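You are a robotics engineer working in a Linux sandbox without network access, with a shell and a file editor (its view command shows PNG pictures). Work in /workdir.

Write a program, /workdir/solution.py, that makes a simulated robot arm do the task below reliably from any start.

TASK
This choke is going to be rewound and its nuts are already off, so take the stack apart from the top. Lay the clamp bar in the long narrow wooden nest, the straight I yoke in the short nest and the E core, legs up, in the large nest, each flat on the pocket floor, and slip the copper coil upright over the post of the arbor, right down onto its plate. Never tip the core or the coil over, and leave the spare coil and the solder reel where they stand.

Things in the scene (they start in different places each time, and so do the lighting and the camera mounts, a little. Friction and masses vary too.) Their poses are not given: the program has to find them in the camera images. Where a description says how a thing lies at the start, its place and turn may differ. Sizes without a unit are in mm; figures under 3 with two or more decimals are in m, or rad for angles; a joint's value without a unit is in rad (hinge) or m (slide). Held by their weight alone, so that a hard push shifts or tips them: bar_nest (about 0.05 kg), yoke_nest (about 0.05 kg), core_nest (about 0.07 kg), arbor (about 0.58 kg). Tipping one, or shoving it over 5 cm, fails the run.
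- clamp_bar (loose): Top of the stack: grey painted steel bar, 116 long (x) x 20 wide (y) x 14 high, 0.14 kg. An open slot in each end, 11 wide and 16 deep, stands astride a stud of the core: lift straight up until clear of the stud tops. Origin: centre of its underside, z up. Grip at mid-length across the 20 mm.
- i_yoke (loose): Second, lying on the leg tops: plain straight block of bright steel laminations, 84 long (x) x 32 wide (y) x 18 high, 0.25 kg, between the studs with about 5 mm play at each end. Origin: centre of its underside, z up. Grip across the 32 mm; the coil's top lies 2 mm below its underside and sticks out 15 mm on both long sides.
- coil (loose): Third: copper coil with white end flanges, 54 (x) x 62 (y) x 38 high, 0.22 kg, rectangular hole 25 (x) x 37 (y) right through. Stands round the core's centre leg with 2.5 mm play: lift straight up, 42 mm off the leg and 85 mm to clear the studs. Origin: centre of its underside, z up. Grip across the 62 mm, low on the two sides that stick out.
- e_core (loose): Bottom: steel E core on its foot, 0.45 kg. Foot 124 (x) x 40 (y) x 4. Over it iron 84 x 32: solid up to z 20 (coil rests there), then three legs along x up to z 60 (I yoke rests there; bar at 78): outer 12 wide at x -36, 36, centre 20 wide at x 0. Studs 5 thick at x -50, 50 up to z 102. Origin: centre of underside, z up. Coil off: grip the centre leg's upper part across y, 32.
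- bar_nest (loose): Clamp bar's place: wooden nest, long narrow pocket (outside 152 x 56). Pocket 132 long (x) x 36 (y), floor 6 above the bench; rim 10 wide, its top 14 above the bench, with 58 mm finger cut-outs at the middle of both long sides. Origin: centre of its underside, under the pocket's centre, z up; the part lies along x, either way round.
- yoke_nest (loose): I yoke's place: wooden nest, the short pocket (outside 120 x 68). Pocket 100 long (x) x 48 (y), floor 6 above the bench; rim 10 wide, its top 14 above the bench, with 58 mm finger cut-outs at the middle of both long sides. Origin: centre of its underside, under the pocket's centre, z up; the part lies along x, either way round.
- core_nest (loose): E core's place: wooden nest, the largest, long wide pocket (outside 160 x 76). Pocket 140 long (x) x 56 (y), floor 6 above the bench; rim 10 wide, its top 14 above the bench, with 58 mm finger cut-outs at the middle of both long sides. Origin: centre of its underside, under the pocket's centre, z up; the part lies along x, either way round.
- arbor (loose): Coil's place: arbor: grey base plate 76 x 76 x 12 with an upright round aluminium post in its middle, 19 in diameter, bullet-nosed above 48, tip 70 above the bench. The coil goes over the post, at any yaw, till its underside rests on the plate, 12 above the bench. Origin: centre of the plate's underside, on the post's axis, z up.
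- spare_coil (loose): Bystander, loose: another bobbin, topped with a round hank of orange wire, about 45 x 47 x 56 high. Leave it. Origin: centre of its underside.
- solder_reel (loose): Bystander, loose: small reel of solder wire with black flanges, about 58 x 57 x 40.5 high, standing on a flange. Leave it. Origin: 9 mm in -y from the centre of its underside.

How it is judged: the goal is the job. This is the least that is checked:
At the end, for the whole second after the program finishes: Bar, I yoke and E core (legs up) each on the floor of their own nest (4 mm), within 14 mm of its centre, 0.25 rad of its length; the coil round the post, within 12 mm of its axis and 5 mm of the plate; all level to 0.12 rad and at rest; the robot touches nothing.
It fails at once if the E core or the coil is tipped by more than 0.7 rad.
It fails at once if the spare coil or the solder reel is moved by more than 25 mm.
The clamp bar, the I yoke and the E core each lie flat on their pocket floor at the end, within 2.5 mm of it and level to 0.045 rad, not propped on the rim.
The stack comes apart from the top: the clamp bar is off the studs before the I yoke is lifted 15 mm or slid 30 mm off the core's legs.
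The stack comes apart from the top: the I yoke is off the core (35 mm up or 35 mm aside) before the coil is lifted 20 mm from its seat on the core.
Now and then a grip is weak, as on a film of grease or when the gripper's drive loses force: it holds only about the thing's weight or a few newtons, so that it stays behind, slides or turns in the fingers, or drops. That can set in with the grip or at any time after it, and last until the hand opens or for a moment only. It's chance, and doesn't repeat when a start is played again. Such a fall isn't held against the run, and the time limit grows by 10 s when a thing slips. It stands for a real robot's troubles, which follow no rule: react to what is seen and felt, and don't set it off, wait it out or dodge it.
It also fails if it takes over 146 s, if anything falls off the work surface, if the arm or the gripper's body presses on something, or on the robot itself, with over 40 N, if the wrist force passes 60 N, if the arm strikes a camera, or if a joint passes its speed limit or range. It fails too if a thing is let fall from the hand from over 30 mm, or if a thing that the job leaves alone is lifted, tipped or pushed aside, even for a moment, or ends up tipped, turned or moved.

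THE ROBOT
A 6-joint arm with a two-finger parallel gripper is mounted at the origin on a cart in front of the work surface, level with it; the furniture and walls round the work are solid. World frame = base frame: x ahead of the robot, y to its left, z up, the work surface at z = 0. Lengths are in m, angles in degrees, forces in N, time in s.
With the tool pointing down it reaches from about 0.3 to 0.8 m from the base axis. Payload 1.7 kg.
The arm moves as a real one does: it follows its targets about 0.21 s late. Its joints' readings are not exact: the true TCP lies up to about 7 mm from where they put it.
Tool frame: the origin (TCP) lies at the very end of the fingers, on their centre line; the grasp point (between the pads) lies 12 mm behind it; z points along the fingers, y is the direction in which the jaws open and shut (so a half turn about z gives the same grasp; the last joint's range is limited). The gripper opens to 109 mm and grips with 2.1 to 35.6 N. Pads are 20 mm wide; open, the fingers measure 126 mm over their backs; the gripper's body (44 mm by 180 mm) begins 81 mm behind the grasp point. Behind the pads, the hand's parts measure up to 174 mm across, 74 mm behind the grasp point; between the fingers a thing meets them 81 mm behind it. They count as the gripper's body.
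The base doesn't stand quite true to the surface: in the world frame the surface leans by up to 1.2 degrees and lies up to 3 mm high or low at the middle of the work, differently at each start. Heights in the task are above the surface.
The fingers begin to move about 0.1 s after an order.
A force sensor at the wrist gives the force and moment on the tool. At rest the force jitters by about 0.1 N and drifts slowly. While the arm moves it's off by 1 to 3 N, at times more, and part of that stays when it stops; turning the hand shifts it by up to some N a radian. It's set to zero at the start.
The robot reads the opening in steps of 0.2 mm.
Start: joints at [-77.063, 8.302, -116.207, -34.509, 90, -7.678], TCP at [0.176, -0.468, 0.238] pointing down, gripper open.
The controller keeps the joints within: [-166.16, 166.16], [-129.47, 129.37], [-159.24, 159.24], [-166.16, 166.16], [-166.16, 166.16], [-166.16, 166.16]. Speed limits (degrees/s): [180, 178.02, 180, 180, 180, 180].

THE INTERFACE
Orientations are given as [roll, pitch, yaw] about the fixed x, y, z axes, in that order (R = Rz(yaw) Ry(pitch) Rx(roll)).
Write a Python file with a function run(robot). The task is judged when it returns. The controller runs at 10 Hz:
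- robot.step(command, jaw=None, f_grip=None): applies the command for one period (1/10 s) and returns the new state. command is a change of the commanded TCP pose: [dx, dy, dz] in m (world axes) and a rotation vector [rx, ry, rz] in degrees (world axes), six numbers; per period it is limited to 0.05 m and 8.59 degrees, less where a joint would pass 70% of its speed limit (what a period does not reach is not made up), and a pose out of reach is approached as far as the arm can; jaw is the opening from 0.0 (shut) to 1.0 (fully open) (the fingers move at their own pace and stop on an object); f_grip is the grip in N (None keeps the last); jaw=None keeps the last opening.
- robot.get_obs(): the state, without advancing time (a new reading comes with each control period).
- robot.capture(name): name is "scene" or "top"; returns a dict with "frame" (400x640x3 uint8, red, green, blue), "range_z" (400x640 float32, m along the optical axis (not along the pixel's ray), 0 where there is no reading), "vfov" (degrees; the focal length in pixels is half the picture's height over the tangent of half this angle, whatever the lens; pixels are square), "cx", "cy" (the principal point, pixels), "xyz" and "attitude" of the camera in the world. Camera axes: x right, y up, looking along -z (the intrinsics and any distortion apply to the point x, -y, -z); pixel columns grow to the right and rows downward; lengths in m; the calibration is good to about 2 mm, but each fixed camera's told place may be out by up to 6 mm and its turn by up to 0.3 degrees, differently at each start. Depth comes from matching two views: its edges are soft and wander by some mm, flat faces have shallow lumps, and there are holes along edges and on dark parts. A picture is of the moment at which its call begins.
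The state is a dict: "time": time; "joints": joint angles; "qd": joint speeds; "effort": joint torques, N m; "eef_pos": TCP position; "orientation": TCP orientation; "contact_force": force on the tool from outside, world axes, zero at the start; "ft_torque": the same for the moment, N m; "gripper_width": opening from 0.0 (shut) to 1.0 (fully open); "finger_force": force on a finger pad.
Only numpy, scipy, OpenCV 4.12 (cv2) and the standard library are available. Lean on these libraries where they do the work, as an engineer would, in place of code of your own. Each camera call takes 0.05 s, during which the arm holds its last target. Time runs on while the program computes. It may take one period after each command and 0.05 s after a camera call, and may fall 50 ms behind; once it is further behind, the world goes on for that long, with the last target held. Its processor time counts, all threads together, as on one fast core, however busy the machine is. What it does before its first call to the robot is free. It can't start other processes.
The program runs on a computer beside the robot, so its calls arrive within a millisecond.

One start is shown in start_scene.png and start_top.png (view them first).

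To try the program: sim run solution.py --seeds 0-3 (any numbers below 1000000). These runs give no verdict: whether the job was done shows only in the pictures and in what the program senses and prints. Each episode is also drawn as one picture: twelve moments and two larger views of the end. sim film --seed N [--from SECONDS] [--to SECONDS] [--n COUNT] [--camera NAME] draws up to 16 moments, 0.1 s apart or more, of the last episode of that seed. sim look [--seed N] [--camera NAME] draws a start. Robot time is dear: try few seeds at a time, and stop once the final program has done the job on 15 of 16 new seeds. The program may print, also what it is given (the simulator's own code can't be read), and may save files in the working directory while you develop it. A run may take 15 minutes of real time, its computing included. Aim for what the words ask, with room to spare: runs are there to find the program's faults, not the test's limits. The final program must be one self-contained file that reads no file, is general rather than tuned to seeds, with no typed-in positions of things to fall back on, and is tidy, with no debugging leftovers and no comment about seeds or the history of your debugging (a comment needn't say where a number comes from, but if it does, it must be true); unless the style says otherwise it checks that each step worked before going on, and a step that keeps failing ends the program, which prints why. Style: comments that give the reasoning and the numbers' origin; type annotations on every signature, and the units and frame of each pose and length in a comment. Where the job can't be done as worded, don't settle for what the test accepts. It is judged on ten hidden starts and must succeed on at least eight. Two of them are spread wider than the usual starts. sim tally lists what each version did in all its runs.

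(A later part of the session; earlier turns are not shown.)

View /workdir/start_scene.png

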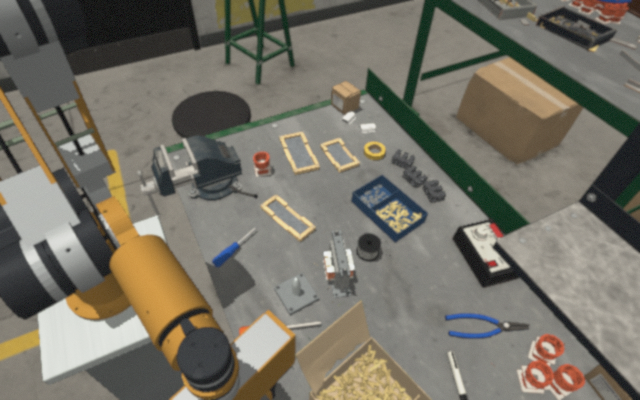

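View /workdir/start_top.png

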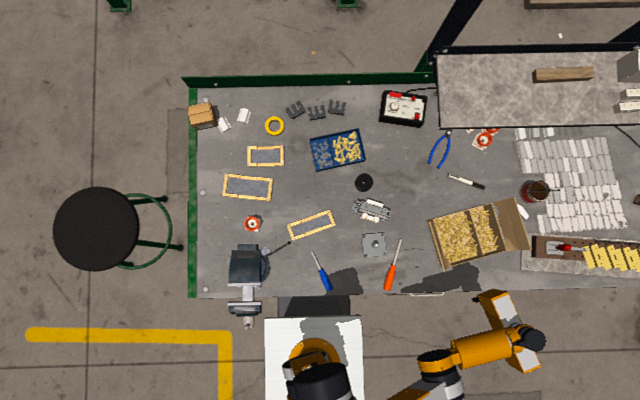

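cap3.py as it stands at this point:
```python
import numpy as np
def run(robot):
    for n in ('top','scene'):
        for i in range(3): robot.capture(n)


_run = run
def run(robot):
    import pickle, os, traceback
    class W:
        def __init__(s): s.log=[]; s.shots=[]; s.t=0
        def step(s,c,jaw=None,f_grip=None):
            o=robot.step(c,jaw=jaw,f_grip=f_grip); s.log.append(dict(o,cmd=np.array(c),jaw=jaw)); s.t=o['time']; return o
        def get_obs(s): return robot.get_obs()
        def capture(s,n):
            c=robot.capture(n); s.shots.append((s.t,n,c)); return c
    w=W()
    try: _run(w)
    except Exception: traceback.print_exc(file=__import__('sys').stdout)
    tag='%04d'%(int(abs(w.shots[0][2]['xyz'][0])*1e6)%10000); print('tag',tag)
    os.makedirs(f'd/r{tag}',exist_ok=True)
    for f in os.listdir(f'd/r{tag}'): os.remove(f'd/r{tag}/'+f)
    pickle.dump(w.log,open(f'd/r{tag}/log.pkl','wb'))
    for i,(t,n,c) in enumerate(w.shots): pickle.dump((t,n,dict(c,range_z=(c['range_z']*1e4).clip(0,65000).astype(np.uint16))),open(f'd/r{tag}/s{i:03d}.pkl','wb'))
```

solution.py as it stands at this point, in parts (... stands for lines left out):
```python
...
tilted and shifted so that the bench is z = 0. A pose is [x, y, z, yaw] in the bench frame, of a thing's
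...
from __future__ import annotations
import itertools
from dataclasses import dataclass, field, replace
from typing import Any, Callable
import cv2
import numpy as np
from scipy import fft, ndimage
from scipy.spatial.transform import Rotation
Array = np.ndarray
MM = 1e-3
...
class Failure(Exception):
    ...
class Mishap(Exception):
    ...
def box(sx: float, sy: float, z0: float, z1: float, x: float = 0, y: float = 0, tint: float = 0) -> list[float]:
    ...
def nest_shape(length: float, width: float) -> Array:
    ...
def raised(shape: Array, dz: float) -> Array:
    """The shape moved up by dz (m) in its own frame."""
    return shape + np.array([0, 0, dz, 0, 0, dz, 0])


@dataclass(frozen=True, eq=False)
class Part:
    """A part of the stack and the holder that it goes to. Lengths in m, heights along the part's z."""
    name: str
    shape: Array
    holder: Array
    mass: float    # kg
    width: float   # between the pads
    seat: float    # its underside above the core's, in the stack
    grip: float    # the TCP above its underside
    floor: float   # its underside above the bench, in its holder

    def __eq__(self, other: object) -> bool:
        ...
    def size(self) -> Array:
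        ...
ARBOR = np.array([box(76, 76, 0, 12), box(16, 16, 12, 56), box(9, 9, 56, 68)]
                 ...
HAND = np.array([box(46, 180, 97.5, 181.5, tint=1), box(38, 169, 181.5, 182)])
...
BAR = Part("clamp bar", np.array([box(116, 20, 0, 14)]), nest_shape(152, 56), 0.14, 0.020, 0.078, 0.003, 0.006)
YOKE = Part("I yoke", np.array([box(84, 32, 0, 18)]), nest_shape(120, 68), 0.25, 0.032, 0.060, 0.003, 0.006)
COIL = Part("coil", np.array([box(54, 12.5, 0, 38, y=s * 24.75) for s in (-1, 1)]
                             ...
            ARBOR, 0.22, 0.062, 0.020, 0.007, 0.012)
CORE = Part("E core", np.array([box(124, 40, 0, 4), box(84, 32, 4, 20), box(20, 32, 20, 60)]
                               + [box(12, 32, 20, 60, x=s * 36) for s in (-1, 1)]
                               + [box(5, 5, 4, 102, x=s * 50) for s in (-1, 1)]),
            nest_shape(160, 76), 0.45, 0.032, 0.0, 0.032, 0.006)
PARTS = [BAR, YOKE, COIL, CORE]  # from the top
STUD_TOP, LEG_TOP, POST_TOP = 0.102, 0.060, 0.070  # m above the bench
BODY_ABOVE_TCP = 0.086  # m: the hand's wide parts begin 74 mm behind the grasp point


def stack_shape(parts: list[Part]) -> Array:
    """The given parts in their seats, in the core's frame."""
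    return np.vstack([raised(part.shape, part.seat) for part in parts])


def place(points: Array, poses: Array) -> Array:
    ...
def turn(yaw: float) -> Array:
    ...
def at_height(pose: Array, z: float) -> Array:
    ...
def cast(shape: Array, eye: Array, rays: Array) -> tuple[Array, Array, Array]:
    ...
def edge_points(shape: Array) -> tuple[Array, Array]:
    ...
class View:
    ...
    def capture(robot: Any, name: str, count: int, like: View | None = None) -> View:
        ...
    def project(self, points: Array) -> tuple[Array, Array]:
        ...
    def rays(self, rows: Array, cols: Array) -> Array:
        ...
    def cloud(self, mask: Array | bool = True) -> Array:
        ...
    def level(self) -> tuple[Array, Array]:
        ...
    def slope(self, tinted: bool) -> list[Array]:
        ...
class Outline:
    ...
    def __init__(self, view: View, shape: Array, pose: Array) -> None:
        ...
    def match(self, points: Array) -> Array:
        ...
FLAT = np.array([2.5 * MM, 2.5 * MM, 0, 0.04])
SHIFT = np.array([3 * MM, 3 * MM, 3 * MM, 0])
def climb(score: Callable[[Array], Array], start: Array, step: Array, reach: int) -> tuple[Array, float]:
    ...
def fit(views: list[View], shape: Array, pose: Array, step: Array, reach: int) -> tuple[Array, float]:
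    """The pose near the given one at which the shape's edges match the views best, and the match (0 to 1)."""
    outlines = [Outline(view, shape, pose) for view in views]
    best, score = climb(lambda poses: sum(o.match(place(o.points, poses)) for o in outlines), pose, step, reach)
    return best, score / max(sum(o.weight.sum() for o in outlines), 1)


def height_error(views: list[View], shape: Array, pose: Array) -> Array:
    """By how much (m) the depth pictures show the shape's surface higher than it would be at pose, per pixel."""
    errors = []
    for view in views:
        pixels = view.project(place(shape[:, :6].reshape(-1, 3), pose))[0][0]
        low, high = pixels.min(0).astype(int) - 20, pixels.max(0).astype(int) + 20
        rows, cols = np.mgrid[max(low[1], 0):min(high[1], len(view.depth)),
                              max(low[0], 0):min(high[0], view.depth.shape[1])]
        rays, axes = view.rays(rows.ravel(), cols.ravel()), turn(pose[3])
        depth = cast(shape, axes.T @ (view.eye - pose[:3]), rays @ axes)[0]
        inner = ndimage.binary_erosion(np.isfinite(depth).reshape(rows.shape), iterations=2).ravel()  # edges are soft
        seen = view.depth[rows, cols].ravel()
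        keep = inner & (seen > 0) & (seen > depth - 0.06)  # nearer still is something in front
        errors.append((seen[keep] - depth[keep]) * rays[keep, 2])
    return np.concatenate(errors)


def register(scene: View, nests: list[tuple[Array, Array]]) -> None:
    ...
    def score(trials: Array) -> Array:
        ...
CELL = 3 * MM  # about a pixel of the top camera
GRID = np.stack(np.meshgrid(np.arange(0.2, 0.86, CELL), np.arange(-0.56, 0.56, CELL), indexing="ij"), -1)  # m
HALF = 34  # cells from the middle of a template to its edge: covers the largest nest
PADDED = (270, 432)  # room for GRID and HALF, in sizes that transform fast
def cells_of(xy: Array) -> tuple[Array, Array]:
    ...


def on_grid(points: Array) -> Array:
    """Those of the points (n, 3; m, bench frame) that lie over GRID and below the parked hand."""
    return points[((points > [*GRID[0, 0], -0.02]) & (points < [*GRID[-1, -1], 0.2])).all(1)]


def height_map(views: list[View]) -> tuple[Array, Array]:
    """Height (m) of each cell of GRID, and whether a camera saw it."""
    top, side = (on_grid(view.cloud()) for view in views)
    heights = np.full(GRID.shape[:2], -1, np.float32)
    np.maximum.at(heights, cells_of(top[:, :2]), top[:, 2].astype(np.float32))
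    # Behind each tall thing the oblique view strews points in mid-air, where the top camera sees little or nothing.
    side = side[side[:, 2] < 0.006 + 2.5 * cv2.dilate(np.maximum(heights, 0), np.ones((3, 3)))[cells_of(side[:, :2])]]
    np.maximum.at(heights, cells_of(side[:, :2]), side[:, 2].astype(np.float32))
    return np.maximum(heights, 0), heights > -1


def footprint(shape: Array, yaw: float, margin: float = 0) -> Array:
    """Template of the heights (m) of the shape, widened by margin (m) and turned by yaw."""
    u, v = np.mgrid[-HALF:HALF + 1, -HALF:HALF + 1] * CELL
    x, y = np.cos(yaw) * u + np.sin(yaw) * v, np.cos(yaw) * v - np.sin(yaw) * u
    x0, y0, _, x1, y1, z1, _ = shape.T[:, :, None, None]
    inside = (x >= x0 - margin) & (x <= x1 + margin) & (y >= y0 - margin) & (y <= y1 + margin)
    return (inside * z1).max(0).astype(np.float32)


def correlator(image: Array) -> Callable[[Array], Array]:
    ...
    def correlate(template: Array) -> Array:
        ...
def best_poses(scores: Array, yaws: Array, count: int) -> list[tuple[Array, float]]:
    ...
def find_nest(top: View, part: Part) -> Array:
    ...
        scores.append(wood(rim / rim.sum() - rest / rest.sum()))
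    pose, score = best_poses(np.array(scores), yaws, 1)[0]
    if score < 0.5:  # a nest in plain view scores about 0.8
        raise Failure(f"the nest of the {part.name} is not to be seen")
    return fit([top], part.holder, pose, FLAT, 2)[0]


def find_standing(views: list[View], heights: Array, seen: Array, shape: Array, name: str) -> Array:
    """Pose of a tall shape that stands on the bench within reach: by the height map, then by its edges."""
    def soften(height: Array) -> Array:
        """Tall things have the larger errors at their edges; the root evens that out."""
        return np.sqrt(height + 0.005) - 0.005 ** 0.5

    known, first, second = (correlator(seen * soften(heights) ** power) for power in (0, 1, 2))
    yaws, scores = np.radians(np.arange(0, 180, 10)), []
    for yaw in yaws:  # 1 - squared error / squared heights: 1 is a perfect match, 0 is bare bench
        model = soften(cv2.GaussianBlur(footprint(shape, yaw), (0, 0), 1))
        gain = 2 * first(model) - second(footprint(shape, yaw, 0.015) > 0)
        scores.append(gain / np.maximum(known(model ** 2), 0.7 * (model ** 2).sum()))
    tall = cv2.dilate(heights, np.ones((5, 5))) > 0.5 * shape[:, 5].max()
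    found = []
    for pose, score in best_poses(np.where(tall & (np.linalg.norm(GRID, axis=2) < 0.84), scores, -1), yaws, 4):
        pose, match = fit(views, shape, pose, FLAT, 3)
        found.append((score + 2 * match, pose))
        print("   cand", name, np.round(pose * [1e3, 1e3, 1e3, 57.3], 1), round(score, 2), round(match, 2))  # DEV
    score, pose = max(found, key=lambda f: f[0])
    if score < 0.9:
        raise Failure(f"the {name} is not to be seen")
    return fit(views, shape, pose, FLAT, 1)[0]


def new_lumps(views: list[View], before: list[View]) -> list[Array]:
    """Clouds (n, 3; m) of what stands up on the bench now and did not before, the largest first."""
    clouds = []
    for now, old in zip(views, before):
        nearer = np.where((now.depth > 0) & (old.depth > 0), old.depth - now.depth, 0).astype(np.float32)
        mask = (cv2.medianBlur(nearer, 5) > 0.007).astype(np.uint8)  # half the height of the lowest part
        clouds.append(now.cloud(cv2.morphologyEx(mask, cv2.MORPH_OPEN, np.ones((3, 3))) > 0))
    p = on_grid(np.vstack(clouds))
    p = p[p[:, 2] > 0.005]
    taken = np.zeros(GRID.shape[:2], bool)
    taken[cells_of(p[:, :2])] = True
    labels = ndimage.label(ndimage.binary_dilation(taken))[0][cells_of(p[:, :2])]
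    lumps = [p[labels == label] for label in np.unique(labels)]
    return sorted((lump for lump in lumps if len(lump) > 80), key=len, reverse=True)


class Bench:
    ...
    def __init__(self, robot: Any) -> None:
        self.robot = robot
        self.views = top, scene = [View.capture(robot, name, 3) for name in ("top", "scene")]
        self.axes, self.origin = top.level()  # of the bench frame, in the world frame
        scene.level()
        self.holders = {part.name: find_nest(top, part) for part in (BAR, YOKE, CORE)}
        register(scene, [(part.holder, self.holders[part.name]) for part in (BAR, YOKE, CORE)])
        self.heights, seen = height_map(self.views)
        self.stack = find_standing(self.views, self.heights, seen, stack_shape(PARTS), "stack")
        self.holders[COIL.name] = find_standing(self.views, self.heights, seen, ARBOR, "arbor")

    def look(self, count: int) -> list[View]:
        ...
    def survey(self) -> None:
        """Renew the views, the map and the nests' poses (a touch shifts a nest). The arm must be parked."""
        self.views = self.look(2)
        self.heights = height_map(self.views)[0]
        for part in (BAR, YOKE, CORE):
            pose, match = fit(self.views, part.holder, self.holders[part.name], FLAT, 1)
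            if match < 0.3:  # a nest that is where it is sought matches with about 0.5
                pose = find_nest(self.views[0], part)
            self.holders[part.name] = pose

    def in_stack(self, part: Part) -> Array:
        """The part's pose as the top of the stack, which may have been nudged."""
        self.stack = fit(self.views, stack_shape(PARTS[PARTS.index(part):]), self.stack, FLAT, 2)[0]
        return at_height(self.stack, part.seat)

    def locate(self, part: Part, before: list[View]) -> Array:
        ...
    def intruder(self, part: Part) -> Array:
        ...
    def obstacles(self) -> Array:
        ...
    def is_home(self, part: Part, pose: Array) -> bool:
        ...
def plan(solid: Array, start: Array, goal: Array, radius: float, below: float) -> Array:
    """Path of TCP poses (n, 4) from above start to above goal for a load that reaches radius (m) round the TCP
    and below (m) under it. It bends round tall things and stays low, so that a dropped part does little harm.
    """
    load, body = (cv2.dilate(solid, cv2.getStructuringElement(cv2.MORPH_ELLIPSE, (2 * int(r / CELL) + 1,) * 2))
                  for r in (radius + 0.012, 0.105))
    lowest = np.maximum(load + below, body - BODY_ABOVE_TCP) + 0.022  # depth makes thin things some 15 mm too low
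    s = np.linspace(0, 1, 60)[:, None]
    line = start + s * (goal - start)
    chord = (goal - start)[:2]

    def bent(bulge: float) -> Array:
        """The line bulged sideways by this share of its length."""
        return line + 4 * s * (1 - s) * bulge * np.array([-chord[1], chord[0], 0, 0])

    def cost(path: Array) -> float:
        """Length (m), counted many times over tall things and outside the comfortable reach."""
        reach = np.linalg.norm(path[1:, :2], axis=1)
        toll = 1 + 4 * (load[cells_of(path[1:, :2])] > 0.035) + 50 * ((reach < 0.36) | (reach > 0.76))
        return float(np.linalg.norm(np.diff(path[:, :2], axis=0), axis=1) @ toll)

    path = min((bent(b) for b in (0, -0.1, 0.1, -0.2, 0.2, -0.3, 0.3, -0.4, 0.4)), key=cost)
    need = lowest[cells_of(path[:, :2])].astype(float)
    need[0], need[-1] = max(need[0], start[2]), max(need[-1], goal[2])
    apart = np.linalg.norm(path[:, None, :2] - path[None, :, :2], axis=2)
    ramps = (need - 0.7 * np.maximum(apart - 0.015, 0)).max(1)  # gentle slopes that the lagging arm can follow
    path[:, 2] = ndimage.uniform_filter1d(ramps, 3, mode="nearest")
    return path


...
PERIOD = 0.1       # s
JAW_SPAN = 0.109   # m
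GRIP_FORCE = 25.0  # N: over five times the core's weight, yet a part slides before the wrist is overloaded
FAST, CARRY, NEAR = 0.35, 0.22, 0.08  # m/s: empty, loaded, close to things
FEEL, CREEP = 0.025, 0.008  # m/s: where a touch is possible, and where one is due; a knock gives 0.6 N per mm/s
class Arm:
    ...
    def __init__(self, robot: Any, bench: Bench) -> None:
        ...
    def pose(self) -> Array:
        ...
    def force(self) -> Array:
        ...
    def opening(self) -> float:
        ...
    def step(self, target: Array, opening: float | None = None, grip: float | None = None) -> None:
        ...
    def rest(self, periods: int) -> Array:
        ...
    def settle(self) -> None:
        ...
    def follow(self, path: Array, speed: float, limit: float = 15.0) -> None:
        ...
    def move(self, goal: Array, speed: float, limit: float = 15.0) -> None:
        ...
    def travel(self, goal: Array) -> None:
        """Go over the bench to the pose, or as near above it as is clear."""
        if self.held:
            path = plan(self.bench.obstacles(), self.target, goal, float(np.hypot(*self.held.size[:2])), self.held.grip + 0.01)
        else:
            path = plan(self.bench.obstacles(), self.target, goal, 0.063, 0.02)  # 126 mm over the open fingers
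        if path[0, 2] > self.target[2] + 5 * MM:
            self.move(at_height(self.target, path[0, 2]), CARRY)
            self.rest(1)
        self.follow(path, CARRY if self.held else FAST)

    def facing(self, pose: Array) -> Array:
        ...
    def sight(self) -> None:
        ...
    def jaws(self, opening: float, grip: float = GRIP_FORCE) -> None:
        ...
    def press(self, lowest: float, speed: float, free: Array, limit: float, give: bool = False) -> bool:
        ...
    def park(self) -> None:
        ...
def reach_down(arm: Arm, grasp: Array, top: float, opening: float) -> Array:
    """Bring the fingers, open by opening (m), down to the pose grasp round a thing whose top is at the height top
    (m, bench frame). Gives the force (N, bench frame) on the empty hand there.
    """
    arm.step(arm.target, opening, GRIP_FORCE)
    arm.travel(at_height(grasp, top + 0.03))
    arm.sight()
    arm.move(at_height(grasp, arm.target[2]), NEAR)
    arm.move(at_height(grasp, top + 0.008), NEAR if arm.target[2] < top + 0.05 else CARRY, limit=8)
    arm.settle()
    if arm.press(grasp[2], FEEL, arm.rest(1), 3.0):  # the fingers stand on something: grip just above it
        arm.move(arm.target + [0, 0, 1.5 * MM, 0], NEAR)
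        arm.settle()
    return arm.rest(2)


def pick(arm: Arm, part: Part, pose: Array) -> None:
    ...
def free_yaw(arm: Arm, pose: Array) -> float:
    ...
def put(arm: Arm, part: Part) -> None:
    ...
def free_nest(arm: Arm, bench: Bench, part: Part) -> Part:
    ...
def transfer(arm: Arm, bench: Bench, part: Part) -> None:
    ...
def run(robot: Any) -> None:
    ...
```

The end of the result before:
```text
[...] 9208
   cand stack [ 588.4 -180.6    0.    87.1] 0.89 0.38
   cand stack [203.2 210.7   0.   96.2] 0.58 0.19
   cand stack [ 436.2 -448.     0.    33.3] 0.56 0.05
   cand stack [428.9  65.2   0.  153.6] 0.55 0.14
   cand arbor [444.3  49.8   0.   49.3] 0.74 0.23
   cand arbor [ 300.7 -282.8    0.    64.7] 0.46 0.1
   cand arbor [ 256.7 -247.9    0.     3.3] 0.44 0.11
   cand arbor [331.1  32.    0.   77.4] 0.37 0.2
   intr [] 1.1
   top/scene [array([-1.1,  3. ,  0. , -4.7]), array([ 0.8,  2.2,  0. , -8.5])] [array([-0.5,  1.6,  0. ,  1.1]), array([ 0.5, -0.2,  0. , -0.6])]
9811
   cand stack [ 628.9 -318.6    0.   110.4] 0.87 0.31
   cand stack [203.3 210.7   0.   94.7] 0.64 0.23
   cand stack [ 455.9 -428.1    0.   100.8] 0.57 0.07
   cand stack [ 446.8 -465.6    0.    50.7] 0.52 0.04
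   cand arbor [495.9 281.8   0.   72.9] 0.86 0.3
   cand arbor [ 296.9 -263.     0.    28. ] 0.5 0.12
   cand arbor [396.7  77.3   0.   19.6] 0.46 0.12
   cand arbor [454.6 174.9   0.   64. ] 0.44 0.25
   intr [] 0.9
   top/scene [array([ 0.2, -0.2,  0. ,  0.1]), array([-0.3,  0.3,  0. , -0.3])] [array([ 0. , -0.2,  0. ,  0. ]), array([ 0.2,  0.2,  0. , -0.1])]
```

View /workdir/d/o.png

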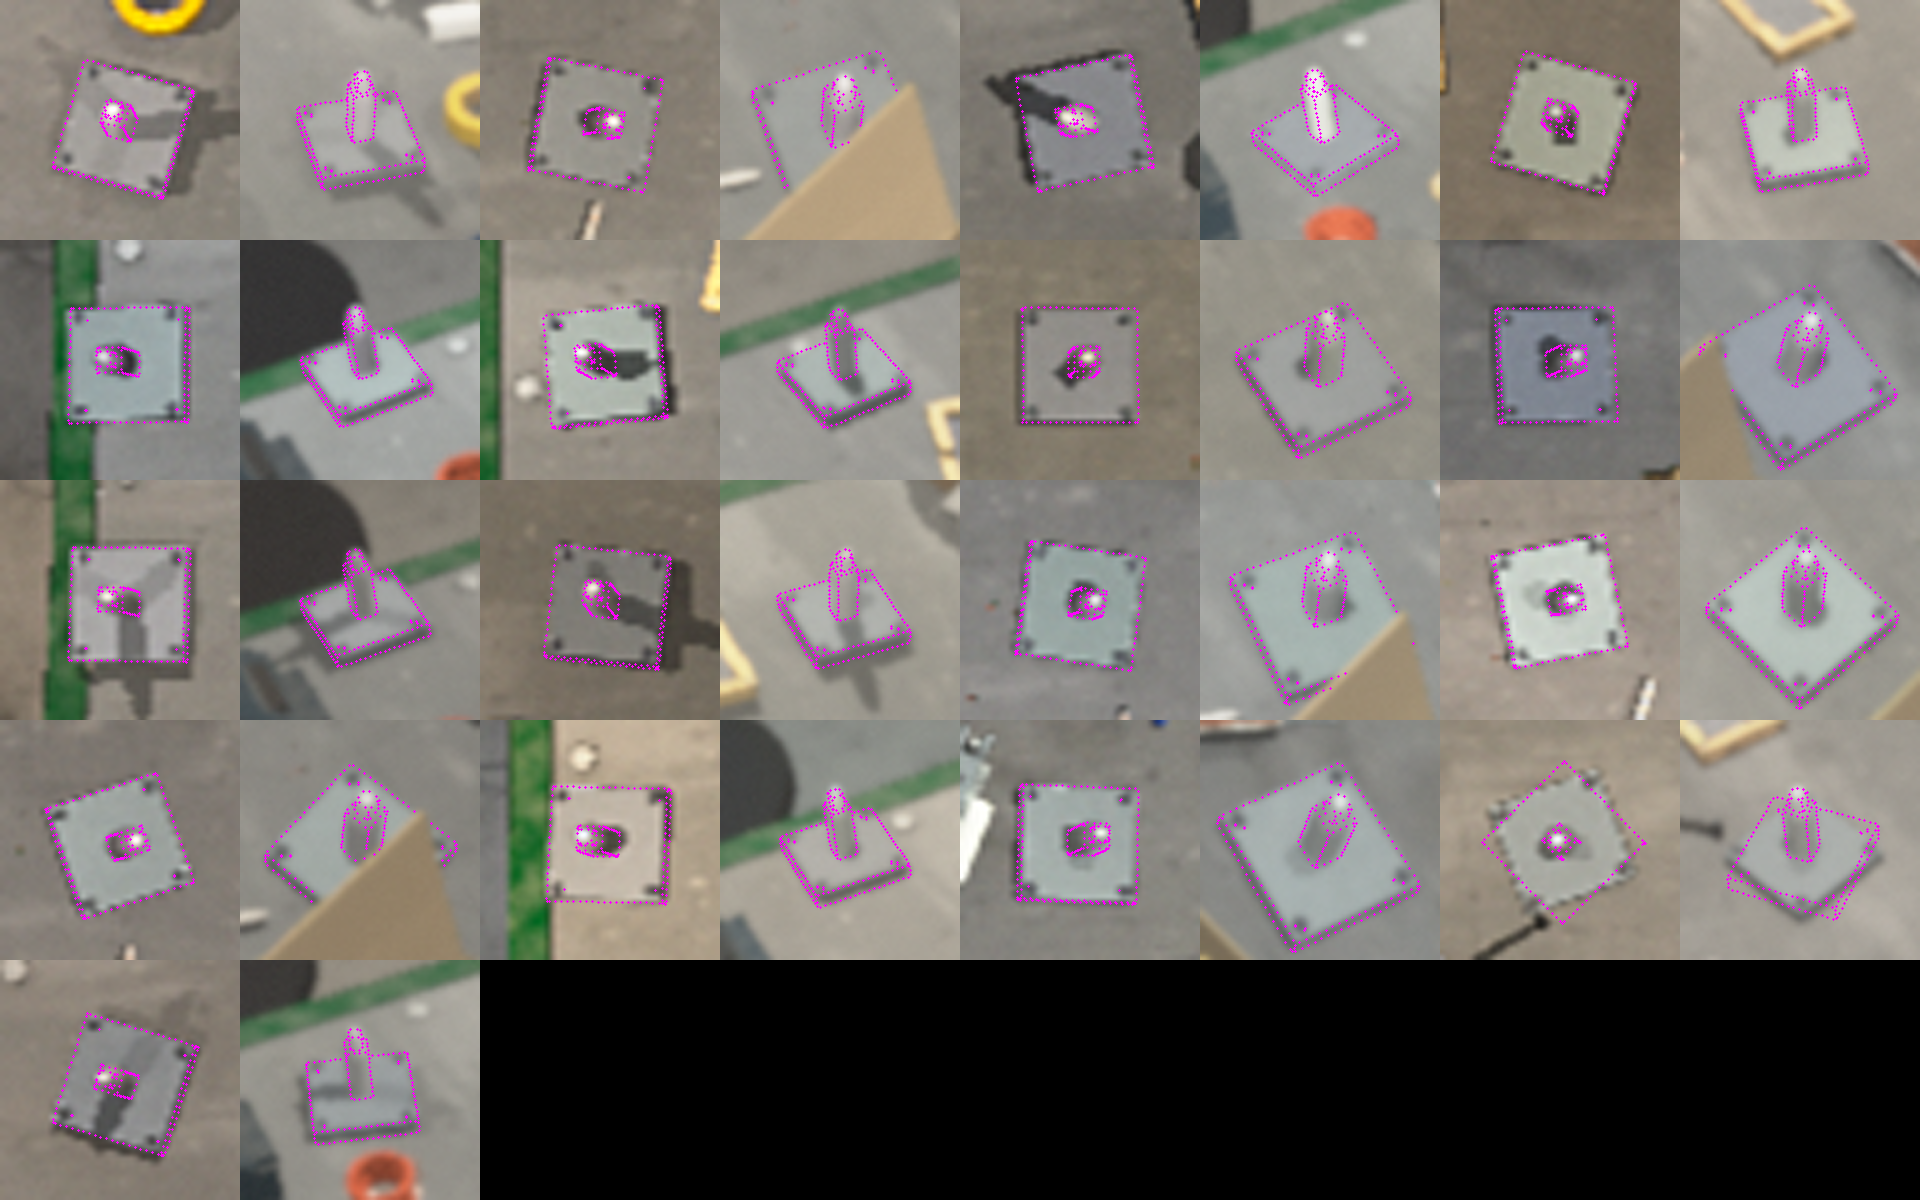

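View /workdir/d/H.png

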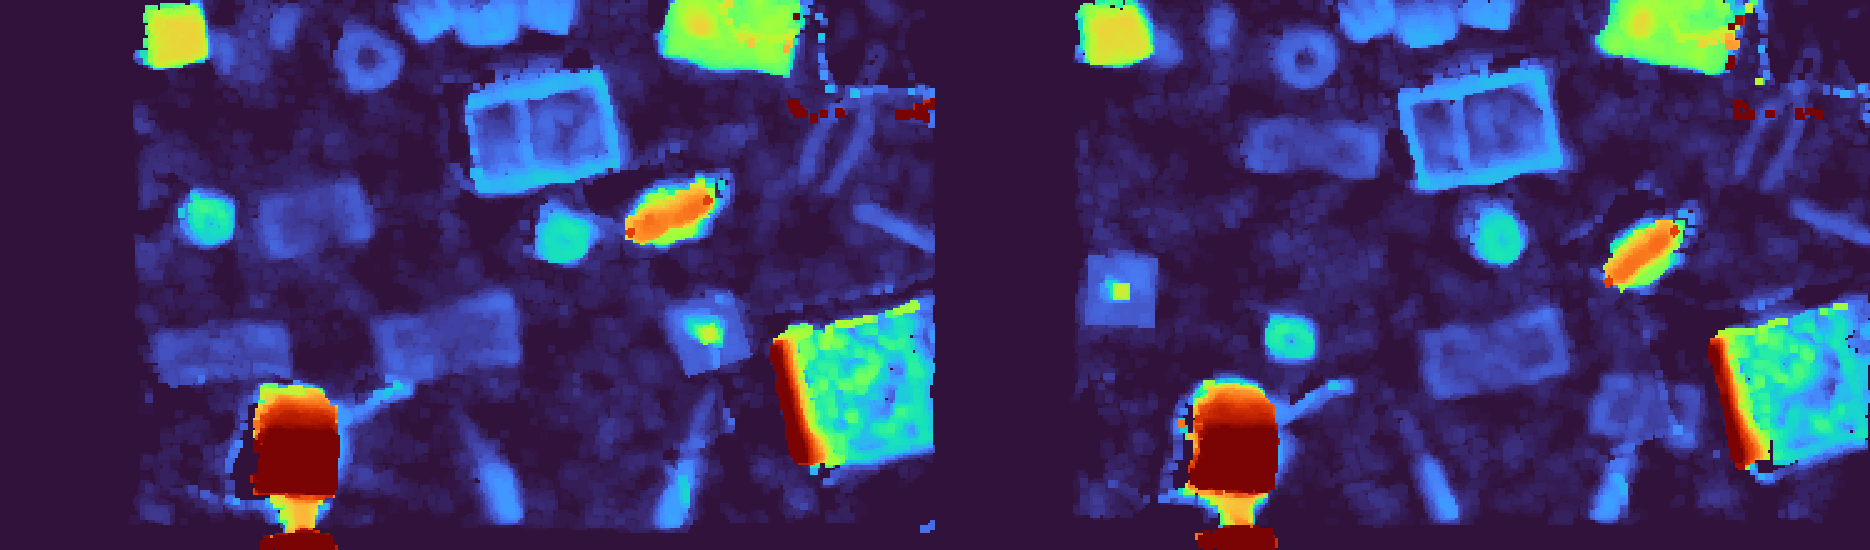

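```bash
cd /workdir; python3 - <<'E'
s=open('solution.py').read()
def between(a,b,new):
    global s
    i=s.index(a); j=s.index(b,i) if b else len(s); s=s[:i]+new+s[j:]
def rep(a,b):
    global s
    assert a in s,a; s=s.replace(a,b)
rep("    floor: float   # its underside above the bench, in its holder\n","    floor: float   # its underside above the bench, in its holder\n    aside: tuple[float, float] = (0.0, 0.0)  # how far off the holder's centre it is to lie, bench frame\n")
between("def height_map(","def footprint(",'''def height_map(views: list[View], clean: bool) -> Array:
    """Height (m) of each cell of GRID; -1 where no camera saw it.

    Behind each tall thing the oblique view strews points in mid-air. A clean map leaves out what the top camera
    does not confirm, which is better for recognising things but may miss thin obstacles.
    """
    top, side = (on_grid(view.cloud()) for view in views)
    heights = np.full(GRID.shape[:2], -1, np.float32)
    np.maximum.at(heights, cells_of(top[:, :2]), np.maximum(top[:, 2], 0).astype(np.float32))
    if clean:
        confirmed = 0.006 + 2.5 * cv2.dilate(np.maximum(heights, 0), np.ones((3, 3)))  # it reads thin things low
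        side = side[side[:, 2] < confirmed[cells_of(side[:, :2])]]
    np.maximum.at(heights, cells_of(side[:, :2]), np.maximum(side[:, 2], 0).astype(np.float32))
    return heights


def spread(heights: Array, radius: float) -> Array:
    """The map of the greatest height within radius (m) of each cell."""
    return cv2.dilate(heights, cv2.getStructuringElement(cv2.MORPH_ELLIPSE, (2 * int(radius / CELL) + 1,) * 2))


''')
rep("heights: Array, seen: Array, shape","heights: Array, shape")
rep("correlator(seen * soften(heights) ** power)","correlator((heights >= 0) * soften(heights.clip(0)) ** power)")
between("    tall = cv2.dilate(heights","def new_lumps",'''    likely = (cv2.dilate(heights, np.ones((5, 5))) > 0.5 * shape[:, 5].max()) & (REACH > 0.3) & (REACH < 0.84)
    found = []
    for pose, score in best_poses(np.where(likely, scores, -1), yaws, 3):
        pose, match = fit(views, shape, pose, FLAT, 3)
        found.append((score + 2 * match, pose))
    score, pose = max(found, key=lambda f: f[0])
    if score < 1.0:  # the right thing scores 1.2 to 1.7
        raise Failure(f"the {name} is not to be seen")
    return best_fit(views, shape, pose, (-40, -20, 0, 20, 40), 3)[0]  # depth tells a square plate's yaw badly


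''')
rep("def height_error(",'''def best_fit(views: list[View], shape: Array, pose: Array, turns: tuple[int, ...], reach: int) -> tuple[Array, float]:
    """The best of the fits that start from the pose turned by each of turns (degrees), and its match."""
    fits = [fit(views, shape, pose + [0, 0, 0, np.radians(t)], FLAT, reach) for t in turns]
    return fit(views, shape, max(fits, key=lambda f: f[1])[0], FLAT, 1)


def height_error(''')
rep("HALF = 34 ","REACH = np.linalg.norm(GRID, axis=2)  # m from the arm's axis\nHALF = 34 ")
rep('''        self.heights, seen = height_map(self.views)
        self.stack = find_standing(self.views, self.heights, seen, stack_shape(PARTS), "stack")
        self.holders[COIL.name] = find_standing(self.views, self.heights, seen, ARBOR, "arbor")
''','''        heights = height_map(self.views, clean=True)
        self.stack = find_standing(self.views, heights, stack_shape(PARTS), "stack")
        self.holders[COIL.name] = find_standing(self.views, heights, ARBOR, "arbor")
        self.obstacles = self.map_obstacles()
''')
rep("        self.heights = height_map(self.views)[0]\n","        self.obstacles = self.map_obstacles()\n")
between("    def in_stack(","def plan(",'''    def map_obstacles(self) -> Array:
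        """Heights (m) on GRID without lone points, and with the studs and the post, which depth misses."""
        heights = cv2.dilate(height_map(self.views, clean=False).clip(0), np.ones((2, 2)))
        heights = np.pad(cv2.morphologyEx(heights, cv2.MORPH_OPEN, np.ones((3, 3))), HALF)
        for shape, pose in ((CORE.shape, self.stack), (ARBOR, self.holders[COIL.name])):
            i, j = cells_of(pose[:2])
            patch = heights[i:i + 2 * HALF + 1, j:j + 2 * HALF + 1]
            np.maximum(patch, footprint(shape, pose[3], CELL), out=patch)
        return heights[HALF:-HALF, HALF:-HALF]

    def intruder(self, part: Part) -> Array:
        """Points (n, 2; m, the nest's frame) of a bright rod, such as a tool's shaft, that reaches into the nest."""
        half = part.holder[0, 4] + 0.015
        xy = np.stack(np.meshgrid(np.arange(-42, 43) * MM, np.arange(-half, half, MM)), -1)
        points = place(np.c_[xy.reshape(-1, 2), np.full(xy.size // 2, 0.012)], self.holders[part.name])
        pixels = self.views[0].project(points)[0].reshape(xy.shape)
        light = cv2.blur(cv2.remap(self.views[0].colour, pixels, None, cv2.INTER_LINEAR).min(2), (1, 3))
        ridge = light[:, 7:-7] - np.maximum(light[:, :-14], light[:, 14:]) > 18  # brighter than 7 mm to either side
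        labels, count = ndimage.label(ridge)
        for rod in (xy[:, 7:-7][labels == label] for label in range(1, count + 1)):
            if abs(rod[:, 1]).max() > part.holder[0, 4] + 0.005 and abs(rod[:, 1]).min() < part.holder[0, 4] - 0.003:
                return rod
        return np.empty((0, 2))

    def in_stack(self, part: Part, nudged: bool) -> Array:
        """The part's pose as the top of the stack. The grey core alone fits badly, so it is sought only if nudged."""
        if nudged or part != CORE:
            self.stack = fit(self.views, stack_shape(PARTS[PARTS.index(part):]), self.stack, FLAT, 2)[0]
        return at_height(self.stack, part.seat)

    def judge(self, part: Part, pose: Array) -> tuple[float, float]:
        """The share of the part's surface that depth confirms at pose, and how much higher (m) it shows it."""
        error = height_error(self.views, part.shape, pose)
        return (float(np.mean(abs(error) < 0.007)), float(np.median(error))) if len(error) else (0.0, np.inf)

    def is_home(self, part: Part, felt: bool) -> bool:
        """Whether the part is down in its holder. felt: it was let go at the floor's height, which a part on the
        rim or the post cannot be; the pictures then only have to show that it has stayed.
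        """
        holder = self.holders[part.name]
        start = at_height(holder, part.floor) + [*part.aside, 0, 0]
        pose, match = best_fit(self.views, part.shape, start, tuple(range(0, 180, 20)) if part == COIL else (0,), 3)
        share, higher = self.judge(part, pose)
        print("   home", np.round((pose - holder) * [1e3, 1e3, 1e3, 57.3], 1), round(match, 2), round(share, 2), round(higher * 1e3, 1))  # DEV
        if share < 0.3 or not -0.009 < higher < (0.005 if felt else 0.002):  # depth reads small things 2 mm low
            return False
        if part == COIL:  # this near the axis and this low, the post can only be in the hole
            return bool(np.linalg.norm(pose[:2] - holder[:2]) < 0.012)
        corners = place(np.array(list(itertools.product((-1, 1), (-1, 1), [0]))) * part.size, pose)[0]
        play = part.holder[1, 3:5] - abs((corners - holder[:3]) @ turn(holder[3]))[:, :2].max(0)
        print("   play", np.round(play * 1e3, 1))  # DEV
        return bool(play.min() > (-3 * MM if felt else 2 * MM))  # the fit may be 2 to 3 mm out

    def locate(self, part: Part, before: list[View]) -> Array:
        """The pose of a part that has gone astray; before shows the bench with the part still in the stack."""
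        seats = [part.seat] + ([STUD_TOP] if part == BAR else [LEG_TOP] if part == COIL else [])
        guesses = [(at_height(self.stack, z), (0,)) for z in seats]  # fallen back, or caught on studs or legs
        for lump in new_lumps(self.views, before)[:3]:
            top = np.percentile(lump[:, 2], 85)
            upper = lump[lump[:, 2] > top - 0.012, :2]
            axis = np.linalg.eigh(np.cov(upper.T))[1][:, 1]
            z = max(top + 0.002 - min(part.size[2], LEG_TOP), 0)
            turns = tuple(range(0, 180, 20)) if part == COIL else (0,)  # the coil is nearly square
            guesses.append((np.array([*upper.mean(0), z, np.arctan2(axis[1], axis[0])]), turns))
        found = []
        for guess, turns in guesses:
            pose, match = best_fit(self.views, part.shape, guess, turns, 4)
            share, higher = self.judge(part, pose)
            print("   guess", np.round(guess * [1e3, 1e3, 1e3, 57.3], 1), np.round(pose * [1e3, 1e3, 1e3, 57.3], 1), round(match, 2), round(share, 2), round(higher * 1e3, 1))  # DEV
            found.append((share * match, share, pose))
        _, share, pose = max(found, key=lambda f: f[0])
        if share < 0.35:
            raise Failure(f"the {part.name} is not to be seen upright anywhere")
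        return pose


''')
between("    load, body = (cv2.dilate","    lowest =","    load, body = spread(solid, radius + 0.012), spread(solid, BODY_RADIUS)\n")
rep("BODY_ABOVE_TCP = 0.086  # m: the hand's wide parts begin 74 mm behind the grasp point\n","BODY_ABOVE_TCP = 0.086  # m: the hand's wide parts begin 74 mm behind the grasp point\nBODY_RADIUS = 0.105     # m: half the body's diagonal and 12 mm to spare\n")
s=s.replace("bench.obstacles()","bench.obstacles")
between("def pick(",None,'''def let_go(arm: Arm, part: Part) -> None:
    """Open the fingers a little and rise clear of the part."""
    arm.held = None
    arm.jaws(part.width + 0.016)
    arm.move(arm.target + [0, 0, min(part.size[2], LEG_TOP) - part.grip + 0.015, 0], 2 * NEAR)


def pick(arm: Arm, part: Part, pose: Array) -> None:
    """Grip the part that lies at pose, make sure that it comes along alone, and lift it clear."""
    grasp = arm.facing(at_height(pose, pose[2] + part.grip))
    empty = reach_down(arm, grasp, pose[2] + min(part.size[2], LEG_TOP), part.width + 0.03)
    grasp = arm.target
    for _ in range(3):
        arm.jaws(0.0)
        print("   grip", round(arm.opening * 1e3, 1), round(arm.state["finger_force"], 1), np.round(arm.force - empty, 1), np.round((arm.pose - pose) * 1e3, 1))  # DEV
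        if abs(arm.opening - part.width) > 0.005:
            raise Mishap(f"the fingers stopped at {arm.opening / MM:.0f} mm, which is not the {part.name}")
        arm.held = part
        arm.move(grasp + [0, 0, 0.006, 0], NEAR / 2, limit=25)
        arm.rest(2)
        carried = arm.rest(2)
        weight, due = (empty - carried)[2], 9.81 * part.mass
        print("   weight", round(weight, 2), round(due, 2))  # DEV
        if 0.4 * due < weight < 1.4 * due + 1.5 and arm.state["finger_force"] > GRIP_FORCE / 2:  # masses vary
            break
        print(f"{arm.state['time']:.1f} s: bad grip on the {part.name} ({weight:.1f} N lifted, "
              f"{arm.state['finger_force']:.0f} N on the pads); gripping anew")
        arm.press(grasp[2], FEEL, empty, 3.0)
        arm.held = None
        arm.jaws(part.width + 0.016)
        arm.press(grasp[2], FEEL, empty, 3.0)
        empty = arm.rest(2)
    else:
        raise Mishap(f"no good grip on the {part.name}")
    if part != CORE and np.linalg.norm(pose[:2] - arm.bench.stack[:2]) < 0.08:
        clear = STUD_TOP + 0.015
    elif part == COIL and np.linalg.norm(pose[:2] - arm.bench.holders[part.name][:2]) < 0.03:
        clear = POST_TOP + 0.015
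    else:
        clear = 0.0
    arm.move(at_height(grasp, max(clear, pose[2] + 0.03) + part.grip), 1.5 * NEAR)
    arm.rest(1)


def free_yaw(arm: Arm, pose: Array) -> float:
    """The yaw nearest to the present one at which the fingers and the hand's body have room at pose."""
    fingers = [[x, side * y, 0.01] for x in (-0.012, 0, 0.012) for y in (0.04, 0.05) for side in (-1, 1)]
    body = [[x, y, BODY_ABOVE_TCP] for x in (-0.03, 0, 0.03) for y in np.linspace(-0.1, 0.1, 21)]
    poses = np.array([arm.facing(np.r_[pose[:3], arm.target[3] + t]) for t in np.radians(np.arange(-90, 90, 15))])
    points = place(np.array(fingers + body), poses)
    room = np.minimum(points[..., 2] - arm.bench.obstacles[cells_of(points[..., :2])], 0.01).sum(1)
    return float(poses[(room - 0.003 * abs(poses[:, 3] - arm.target[3])).argmax(), 3])


def set_down(arm: Arm, part: Part, pose: Array, entry: float) -> bool:
    """Carry the held part to pose, lower it by feel from above the height entry (m, bench frame), and let go.
    True if it came to bear at the pose's height.
    """
    goal, entry = arm.facing(at_height(pose, pose[2] + part.grip)), entry + part.grip
    arm.travel(at_height(goal, entry + 0.035))
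    arm.sight()
    arm.move(at_height(goal, arm.target[2]), NEAR)
    arm.move(at_height(goal, entry + 0.025), 1.5 * NEAR)  # not lower: the part may have slid down the pads
    arm.settle()
    free = arm.rest(2)
    if not arm.press(goal[2] + 0.011, FEEL, free, 6.0, give=part == COIL):
        arm.press(goal[2] - 0.008, CREEP, free, 4.0)
    higher = arm.pose[2] - goal[2]
    print("   down", np.round((arm.pose - goal) * 1e3, 1), np.round(arm.force - free, 1))  # DEV
    if higher > 0.027:  # more than it can have slid, and too high to let go
        raise Mishap(f"the {part.name} sticks {higher / MM:.0f} mm too high")
    let_go(arm, part)
    return bool(higher < 0.0035)  # the rim is 8 mm high


def put_home(arm: Arm, part: Part) -> bool:
    """Put the held part into its holder; True if it came to bear at the floor's height."""
    pose = at_height(arm.bench.holders[part.name], part.floor) + [*part.aside, 0, 0]
    if part == COIL:
        pose[3] = free_yaw(arm, at_height(pose, part.floor + part.grip))
    return set_down(arm, part, pose, POST_TOP if part == COIL else part.holder[:, 5].max())


def put_by(arm: Arm, part: Part) -> None:
    """Stand the held part on the nearest free piece of bench, so that it can be seen and gripped afresh."""
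    solid = arm.bench.obstacles
    room = np.maximum(spread(solid, np.hypot(*part.size[:2]) + 0.015), spread(solid, BODY_RADIUS) - 0.07)
    cost = np.linalg.norm(GRID - arm.target[:2], axis=2) + 100 * np.maximum(room - 0.009, 0)
    cost[(REACH < 0.4) | (REACH > 0.72) | (GRID[..., 0] < 0.35) | (abs(GRID[..., 1]) > 0.28)] = np.inf
    arm.move(at_height(arm.target, max(arm.target[2] + 0.03, STUD_TOP + 0.04)), NEAR)
    set_down(arm, part, np.r_[GRID.reshape(-1, 2)[cost.argmin()], 0, arm.target[3]], 0.02)


def free_nest(arm: Arm, bench: Bench, part: Part) -> Part:
    """Slide the part's nest out from under anything that reaches in through a cut-out, as the part could not lie
    flat on it. Gives the part as it is then to be handled.
    """
    start = bench.holders[part.name]
    for attempt in range(3):
        nest, rod = bench.holders[part.name], bench.intruder(part)
        if not len(rod):
            break
        side = np.sign(rod[:, 1].min() + rod[:, 1].max())  # the long side that it comes from
        away = -side * turn(nest[3])[:, 1]
        # The part goes 4.5 mm towards the far side of its 8 mm of play, and the finger tips stay above the rod.
        part = replace(part, aside=tuple(0.0045 * away[:2]), grip=max(part.grip, 0.0095))
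        overlap = part.size[1] - 0.0045 - (side * rod[:, 1]).min()
        print("   intruder", len(rod), np.round(rod.min(0) * 1e3), np.round(rod.max(0) * 1e3), overlap, (nest - start) * 1e3)  # DEV
        if overlap < 0:
            break
        slide = min(overlap + 0.008, 0.046 - np.linalg.norm((nest - start)[:2]))  # 50 mm in all are allowed
        way = place(np.array([[x, -side * (part.holder[0, 4] + y), 0] for y in np.arange(0.01, slide + 0.02, CELL)
                              for x in np.linspace(-1, 1, 30) * part.holder[0, 3]]), nest)[0]
        blocked = np.sum(height_map(bench.views, clean=True)[cells_of(way[:, :2])] > 0.025) > 3
        if attempt == 2 or slide < overlap or blocked:
            raise Failure(f"something lies in the nest of the {part.name}, and the nest cannot be slid clear of it")
        print(f"{arm.state['time']:.1f} s: something lies in the nest of the {part.name}; sliding the nest clear")
        # Hold it by the rim beside the cut-outs, at the end that is farther from the rod.
        hold = place(np.array([[-0.042 * np.sign(rod[:, 0].mean()), 0, 0.004]]), nest)[0, 0]
        opening = 2 * part.holder[0, 4] + 0.016
        reach_down(arm, arm.facing(np.r_[hold, nest[3]]), part.holder[:, 5].max(), opening)
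        arm.jaws(0.0, 10.0)
        arm.move(arm.target + np.r_[slide * away, 0], NEAR / 2, limit=6)
        arm.settle()
        arm.jaws(opening)
        arm.move(arm.target + [0, 0, 0.03, 0], NEAR)
        arm.park()
        bench.survey()
    return part


def transfer(arm: Arm, bench: Bench, part: Part, pose: Array, before: list[View]) -> bool:
    """Get the part from pose into its holder, trying again from wherever it ends up; True if that took one try.
    before shows the bench with the part in the stack.
    """
    for attempt in range(5):
        print(part.name, np.round(pose * [1e3, 1e3, 1e3, 57.3], 1), round(arm.state["time"], 1))  # DEV
        felt = False
        try:
            pick(arm, part, pose)
            felt = put_home(arm, part)
        except Mishap as mishap:
            print(f"{arm.state['time']:.1f} s: {mishap}")
            recover(arm, part)
        arm.park()
        bench.survey()
        if bench.is_home(part, felt):
            print(f"{arm.state['time']:.1f} s: the {part.name} is in its place")
            return attempt == 0 and felt
        pose = bench.locate(part, before)
    raise Failure(f"the {part.name} is not in its place after five tries")


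def recover(arm: Arm, part: Part) -> None:
    """Get the hand empty and clear after a mishap."""
    try:
        if arm.held:
            put_by(arm, part)
            return
    except Mishap as mishap:
        if arm.held:
            raise Failure(f"{mishap}, and the {part.name} cannot be put down") from mishap
    arm.jaws(part.width + 0.03)
    arm.move(at_height(arm.target, max(arm.target[2], STUD_TOP + 0.03)), CARRY)  # what fell is not on the map


def run(robot: Any) -> None:
    """Do the job, or print why it cannot be done."""
    try:
        bench = Bench(robot)
        arm = Arm(robot, bench)
        done, smooth = [], True
        for part in PARTS:
            part = part if part == COIL else free_nest(arm, bench, part)
            done.append((part, bench.views))
            smooth &= transfer(arm, bench, part, bench.in_stack(part, nudged=not smooth), bench.views)
        for part, before in [] if smooth else done[:-1]:  # a falling part may have knocked an earlier one
            if not bench.is_home(part, felt=True):
                transfer(arm, bench, part, bench.locate(part, before), before)
        print("All four parts are in their places.")
    except (Failure, Mishap) as reason:
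        print(f"Stopped: {reason}")
''')
rep("    arm.move(at_height(grasp, top + 0.008), NEAR if arm.target[2] < top + 0.05 else CARRY, limit=8)","    arm.move(at_height(grasp, top + 0.01), 1.5 * NEAR, limit=8)")
open('solution.py','w').write(s)
E
sed -i "s/tag='%04d'%(int(abs(w.shots\[0\]\[2\]\['xyz'\]\[0\])\*1e6)%10000)/tag='%05d'%(int(abs(w.shots[0][2]['xyz'][0])*1e7)%100000)/" wrap.txt
cat solution.py wrap.txt > dev.py; sim run dev.py --seeds 3,8,20,41
```

```text
seed 3: ran (28.22 s, 2.33 s of it while the program computed)
  peaks (forces smoothed over 0.04 s; joint_speed as a share of its limit): {'wrist_N': 10.48, 'joint_speed': 0.47}
  printed:
    clamp bar [ 529.1 -251.2   78.    36.2] 2.1
       sight [ 528. -251.  145. -144.] [ 0.4 -6.   1.5  0. ] 0.49
       grip 19.7 25.0 [0.3 0.2 0.2] [ 0.0000e+00 -1.0000e-01  3.1000e+00 -3.1416e+03]
       weight 1.6 1.37
       sight [ 476.  -67.   54. -103.] [ 0.4 -5.8  0.8  0. ] 0.42
       down [ 0.7 -0.2 -0.1  0.5] [-3.1  0.4  8.7]
       home [ 1.9 -0.8  6.   0.4] 0.26 0.87 -1.8
       play [7.6 5.6]
    20.6 s: the clamp bar is in its place
       intruder 278 [-13.  -3.] [ 8. 48.] 0.01449999999999996 [0. 0. 0. 0.]
    20.6 s: something lies in the nest of the I yoke; sliding the nest clear
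       sight [ 392. -250.   83.  -89.] [ 0.2 -6.   2.1  0. ] 0.48
    Stopped: the hand ran into something
    tag 58600
seed 8: stopped at 26.77 s: the force at the wrist passed 60 N (26.77 s, 1.18 s of it while the program computed)
  peaks (forces smoothed over 0.04 s; joint_speed as a share of its limit): {'wrist_N': 62.67, 'joint_speed': 0.39}
  printed:
    clamp bar [ 550.9 -287.    78.   128. ] 1.2
       sight [ 551. -287.  145.  -52.] [-1.9 -2.6  3.9  0. ] 0.51
       grip 19.7 25.0 [0.5 0.5 0.1] [ 3.0000e-01 -1.0000e-01  3.5000e+00 -3.1412e+03]
       weight 1.6 1.37
       sight [680. 104.  52. -95.] [-1.7 -5.4  5.8  0. ] 0.39
       down [ 1.5 -0.3  3.2 -0.1] [-2.7  0.1  9.1]
       home [-0.2 -2.3  6.   0.1] 0.32 0.95 -2.5
       play [5.6 7.8]
    22.5 s: the clamp bar is in its place
       intruder 259 [ 5. -7.] [18. 48.] 0.018499999999999964 [0. 0. 0. 0.]
    22.5 s: something lies in the nest of the I yoke; sliding the nest clear
       sight [ 358. -337.  208.  -99.] [-0.9 -1.9  6.2  0. ] 0.51
seed 20: ran (87.83 s, 1.72 s of it while the program computed)
  peaks (forces smoothed over 0.04 s; joint_speed as a share of its limit): {'wrist_N': 10.25, 'joint_speed': 0.38}
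  printed:
    clamp bar [ 607.4 -252.3   78.    88.3] 1.2
       sight [ 607. -252.  145.  -92.] [-2.4 -5.4  9.2  0. ] 0.46
       grip 19.7 25.0 [ 0.9  0.  -0.4] [ 0.0000e+00 -1.0000e-01  3.1000e+00 -3.1413e+03]
       weight 1.8 1.37
       sight [583. 102.  51. -72.] [-3.2 -9.4 10.5  0. ] 0.45
       down [ 1.2  0.1  2.9 -0.1] [-3.1 -0.4  9.5]
       home [-1.2 -0.5  6.   0.3] 0.29 0.82 -4.4
       play [7.9 6.4]
    21.4 s: the clamp bar is in its place
    I yoke [ 607.4 -253.1   60.    86.9] 21.4
       sight [ 606. -253.  145.  -93.] [-2.6 -5.6  9.6  0. ] 0.44
       grip 31.9 25.0 [ 0.2 -0.1  0.5] [ 1.0000e-01 -1.0000e-01  3.1000e+00 -3.1416e+03]
       weight 2.24 2.45
       sight [449. -58.  52. -98.] [-2.6 -6.9 10.5  0. ] 0.42
       down [ 0.8 -0.3  0.8 -0.2] [-3.4  1.3 11.2]
       home [-0.3  0.3  6.  -0.7] 0.41 0.96 -0.6
       play [7.5 7.1]
    40.7 s: the I yoke is in its place
    coil [ 606.8 -254.2   20.    90.4] 40.7
       sight [ 605. -254.  145.  -90.] [-2.6 -5.4  9.2  0. ] 0.46
       grip 62.2 25.0 [-0.3 -0.2 -0.1] [-2.0000e-01 -0.0000e+00  6.7000e+00 -3.1416e+03]
       weight 2.06 2.16
       sight [493. 253. 112. -90.] [-1.9 -9.6  8.4  0. ] 0.36
       down [ 1.2  0.3  1.2 -0.2] [-2.1 -0.8  9.9]
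       home [-0.2  0.5 12.  76. ] 0.46 0.64 -4.6
    66.5 s: the coil is in its place
    E core [ 606.8 -254.2    0.    90.4] 66.5
       sight [ 605. -254.  145.  -90.] [-2.6 -5.6  9.2  0. ] 0.45
       grip 31.9 24.8 [-0.   0.3  0.2] [-3.0000e-01  2.0000e-01  3.1700e+01 -3.1414e+03]
       weight 5.28 4.41
       sight [ 457. -247.  122.  -89.] [-1.9 -5.4 10.1  0. ] 0.46
       down [ 0.7 -0.5 -0.3 -0.1] [-3.6  2.4 14.6]
       home [-2.8  0.9  6.  -0.4] 0.34 0.59 -2.0
       play [6.9 4.7]
    86.2 s: the E core is in its place
    All four parts are in their places.
    tag 21086
seed 41: ran (89.53 s, 1.63 s of it while the program computed)
  peaks (forces smoothed over 0.04 s; joint_speed as a share of its limit): {'wrist_N': 39.11, 'joint_speed': 0.36}
  printed:
    clamp bar [ 598.2 -243.    78.   112.7] 1.6
       sight [ 598. -243.  145.  -67.] [-4.3 -1.1 -3.2  0. ] 0.48
       grip 19.7 25.0 [ 0.9  0.3 -0.5] [ 1.0000e-01 -1.0000e-01  3.0000e+00 -3.1415e+03]
       weight 0.26 1.37
    8.9 s: bad grip on the clamp bar (0.3 N lifted, 3 N on the pads); gripping anew
       grip 19.7 25.0 [-0.1  0.1  0.1] [ 2.0000e-01 -1.0000e-01  3.1000e+00 -3.1415e+03]
       weight 1.84 1.37
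       sight [431. 289. 108. -86.] [-2.4 -0.7  0.6  0. ] 0.36
       down [ 1.   0.4  1.8 -0.2] [-2.5 -1.4  9.8]
       home [-1.7  6.9  6.  -0.3] 0.33 0.87 -2.3
       play [1.  6.5]
    28.1 s: the clamp bar is in its place
    I yoke [ 598.5 -242.8   60.   113. ] 28.1
       sight [ 598. -244.  145.  -67.] [-4.5 -0.9 -3.4  0. ] 0.48
       grip 31.9 25.0 [ 0.  -0.  -0.1] [ 0.0000e+00 -2.0000e-01  3.1000e+00 -3.1416e+03]
       weight 3.36 2.45
       sight [593. 179.  52. -76.] [-3.6 -1.1 -2.1  0. ] 0.34
       down [ 1.1  0.2  0.4 -0.2] [-2.1 -0.3  8.3]
       home [ 0.  -2.2  6.   0.4] 0.41 0.98 -1.4
       play [5.8 7.2]
    49.1 s: the I yoke is in its place
    coil [ 598.2 -243.3   20.   112.2] 49.1
       sight [ 598. -244.  145.  -68.] [-4.5 -0.9 -3.2  0. ] 0.48
       grip 62.0 24.9 [-0.1  0.4  0.3] [-4.0000e-01 -1.0000e-01  6.7000e+00 -3.1417e+03]
       weight 2.67 2.16
       sight [ 458. -289.  112.  -98.] [-4.7 -0.6 -2.4  0. ] 0.44
       down [ 1.1 -0.9 -0.2 -0. ] [-2.4  1.8 11.3]
       home [-1.2 -1.2 12.  63.2] 0.56 0.52 -2.0
    70.4 s: the coil is in its place
    E core [ 598.2 -243.3    0.   112.2] 70.4
       sight [ 598. -244.  145.  -68.] [-4.5 -0.9 -3.2  0. ] 0.48
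       grip 31.9 24.9 [-0.2  0.6 -0. ] [-1.0000e-01 -2.0000e-01  3.2000e+01 -3.1417e+03]
       weight 5.78 4.41
       sight [447.  20.  81. -78.] [-4.1 -0.9  0.4  0. ] 0.41
       down [ 0.8 -0.2  1.6  0. ] [-4.6  0.1 14.7]
    Stopped: the hand ran into something
    tag 62464
seed 3 drawn, picture: /workdir/pics/film_31_3.png
seed 8 drawn, picture: /workdir/pics/film_31_8.png
seed 20 drawn, picture: /workdir/pics/film_31_20.png
seed 41 drawn, picture: /workdir/pics/film_31_41.png
4 run
```

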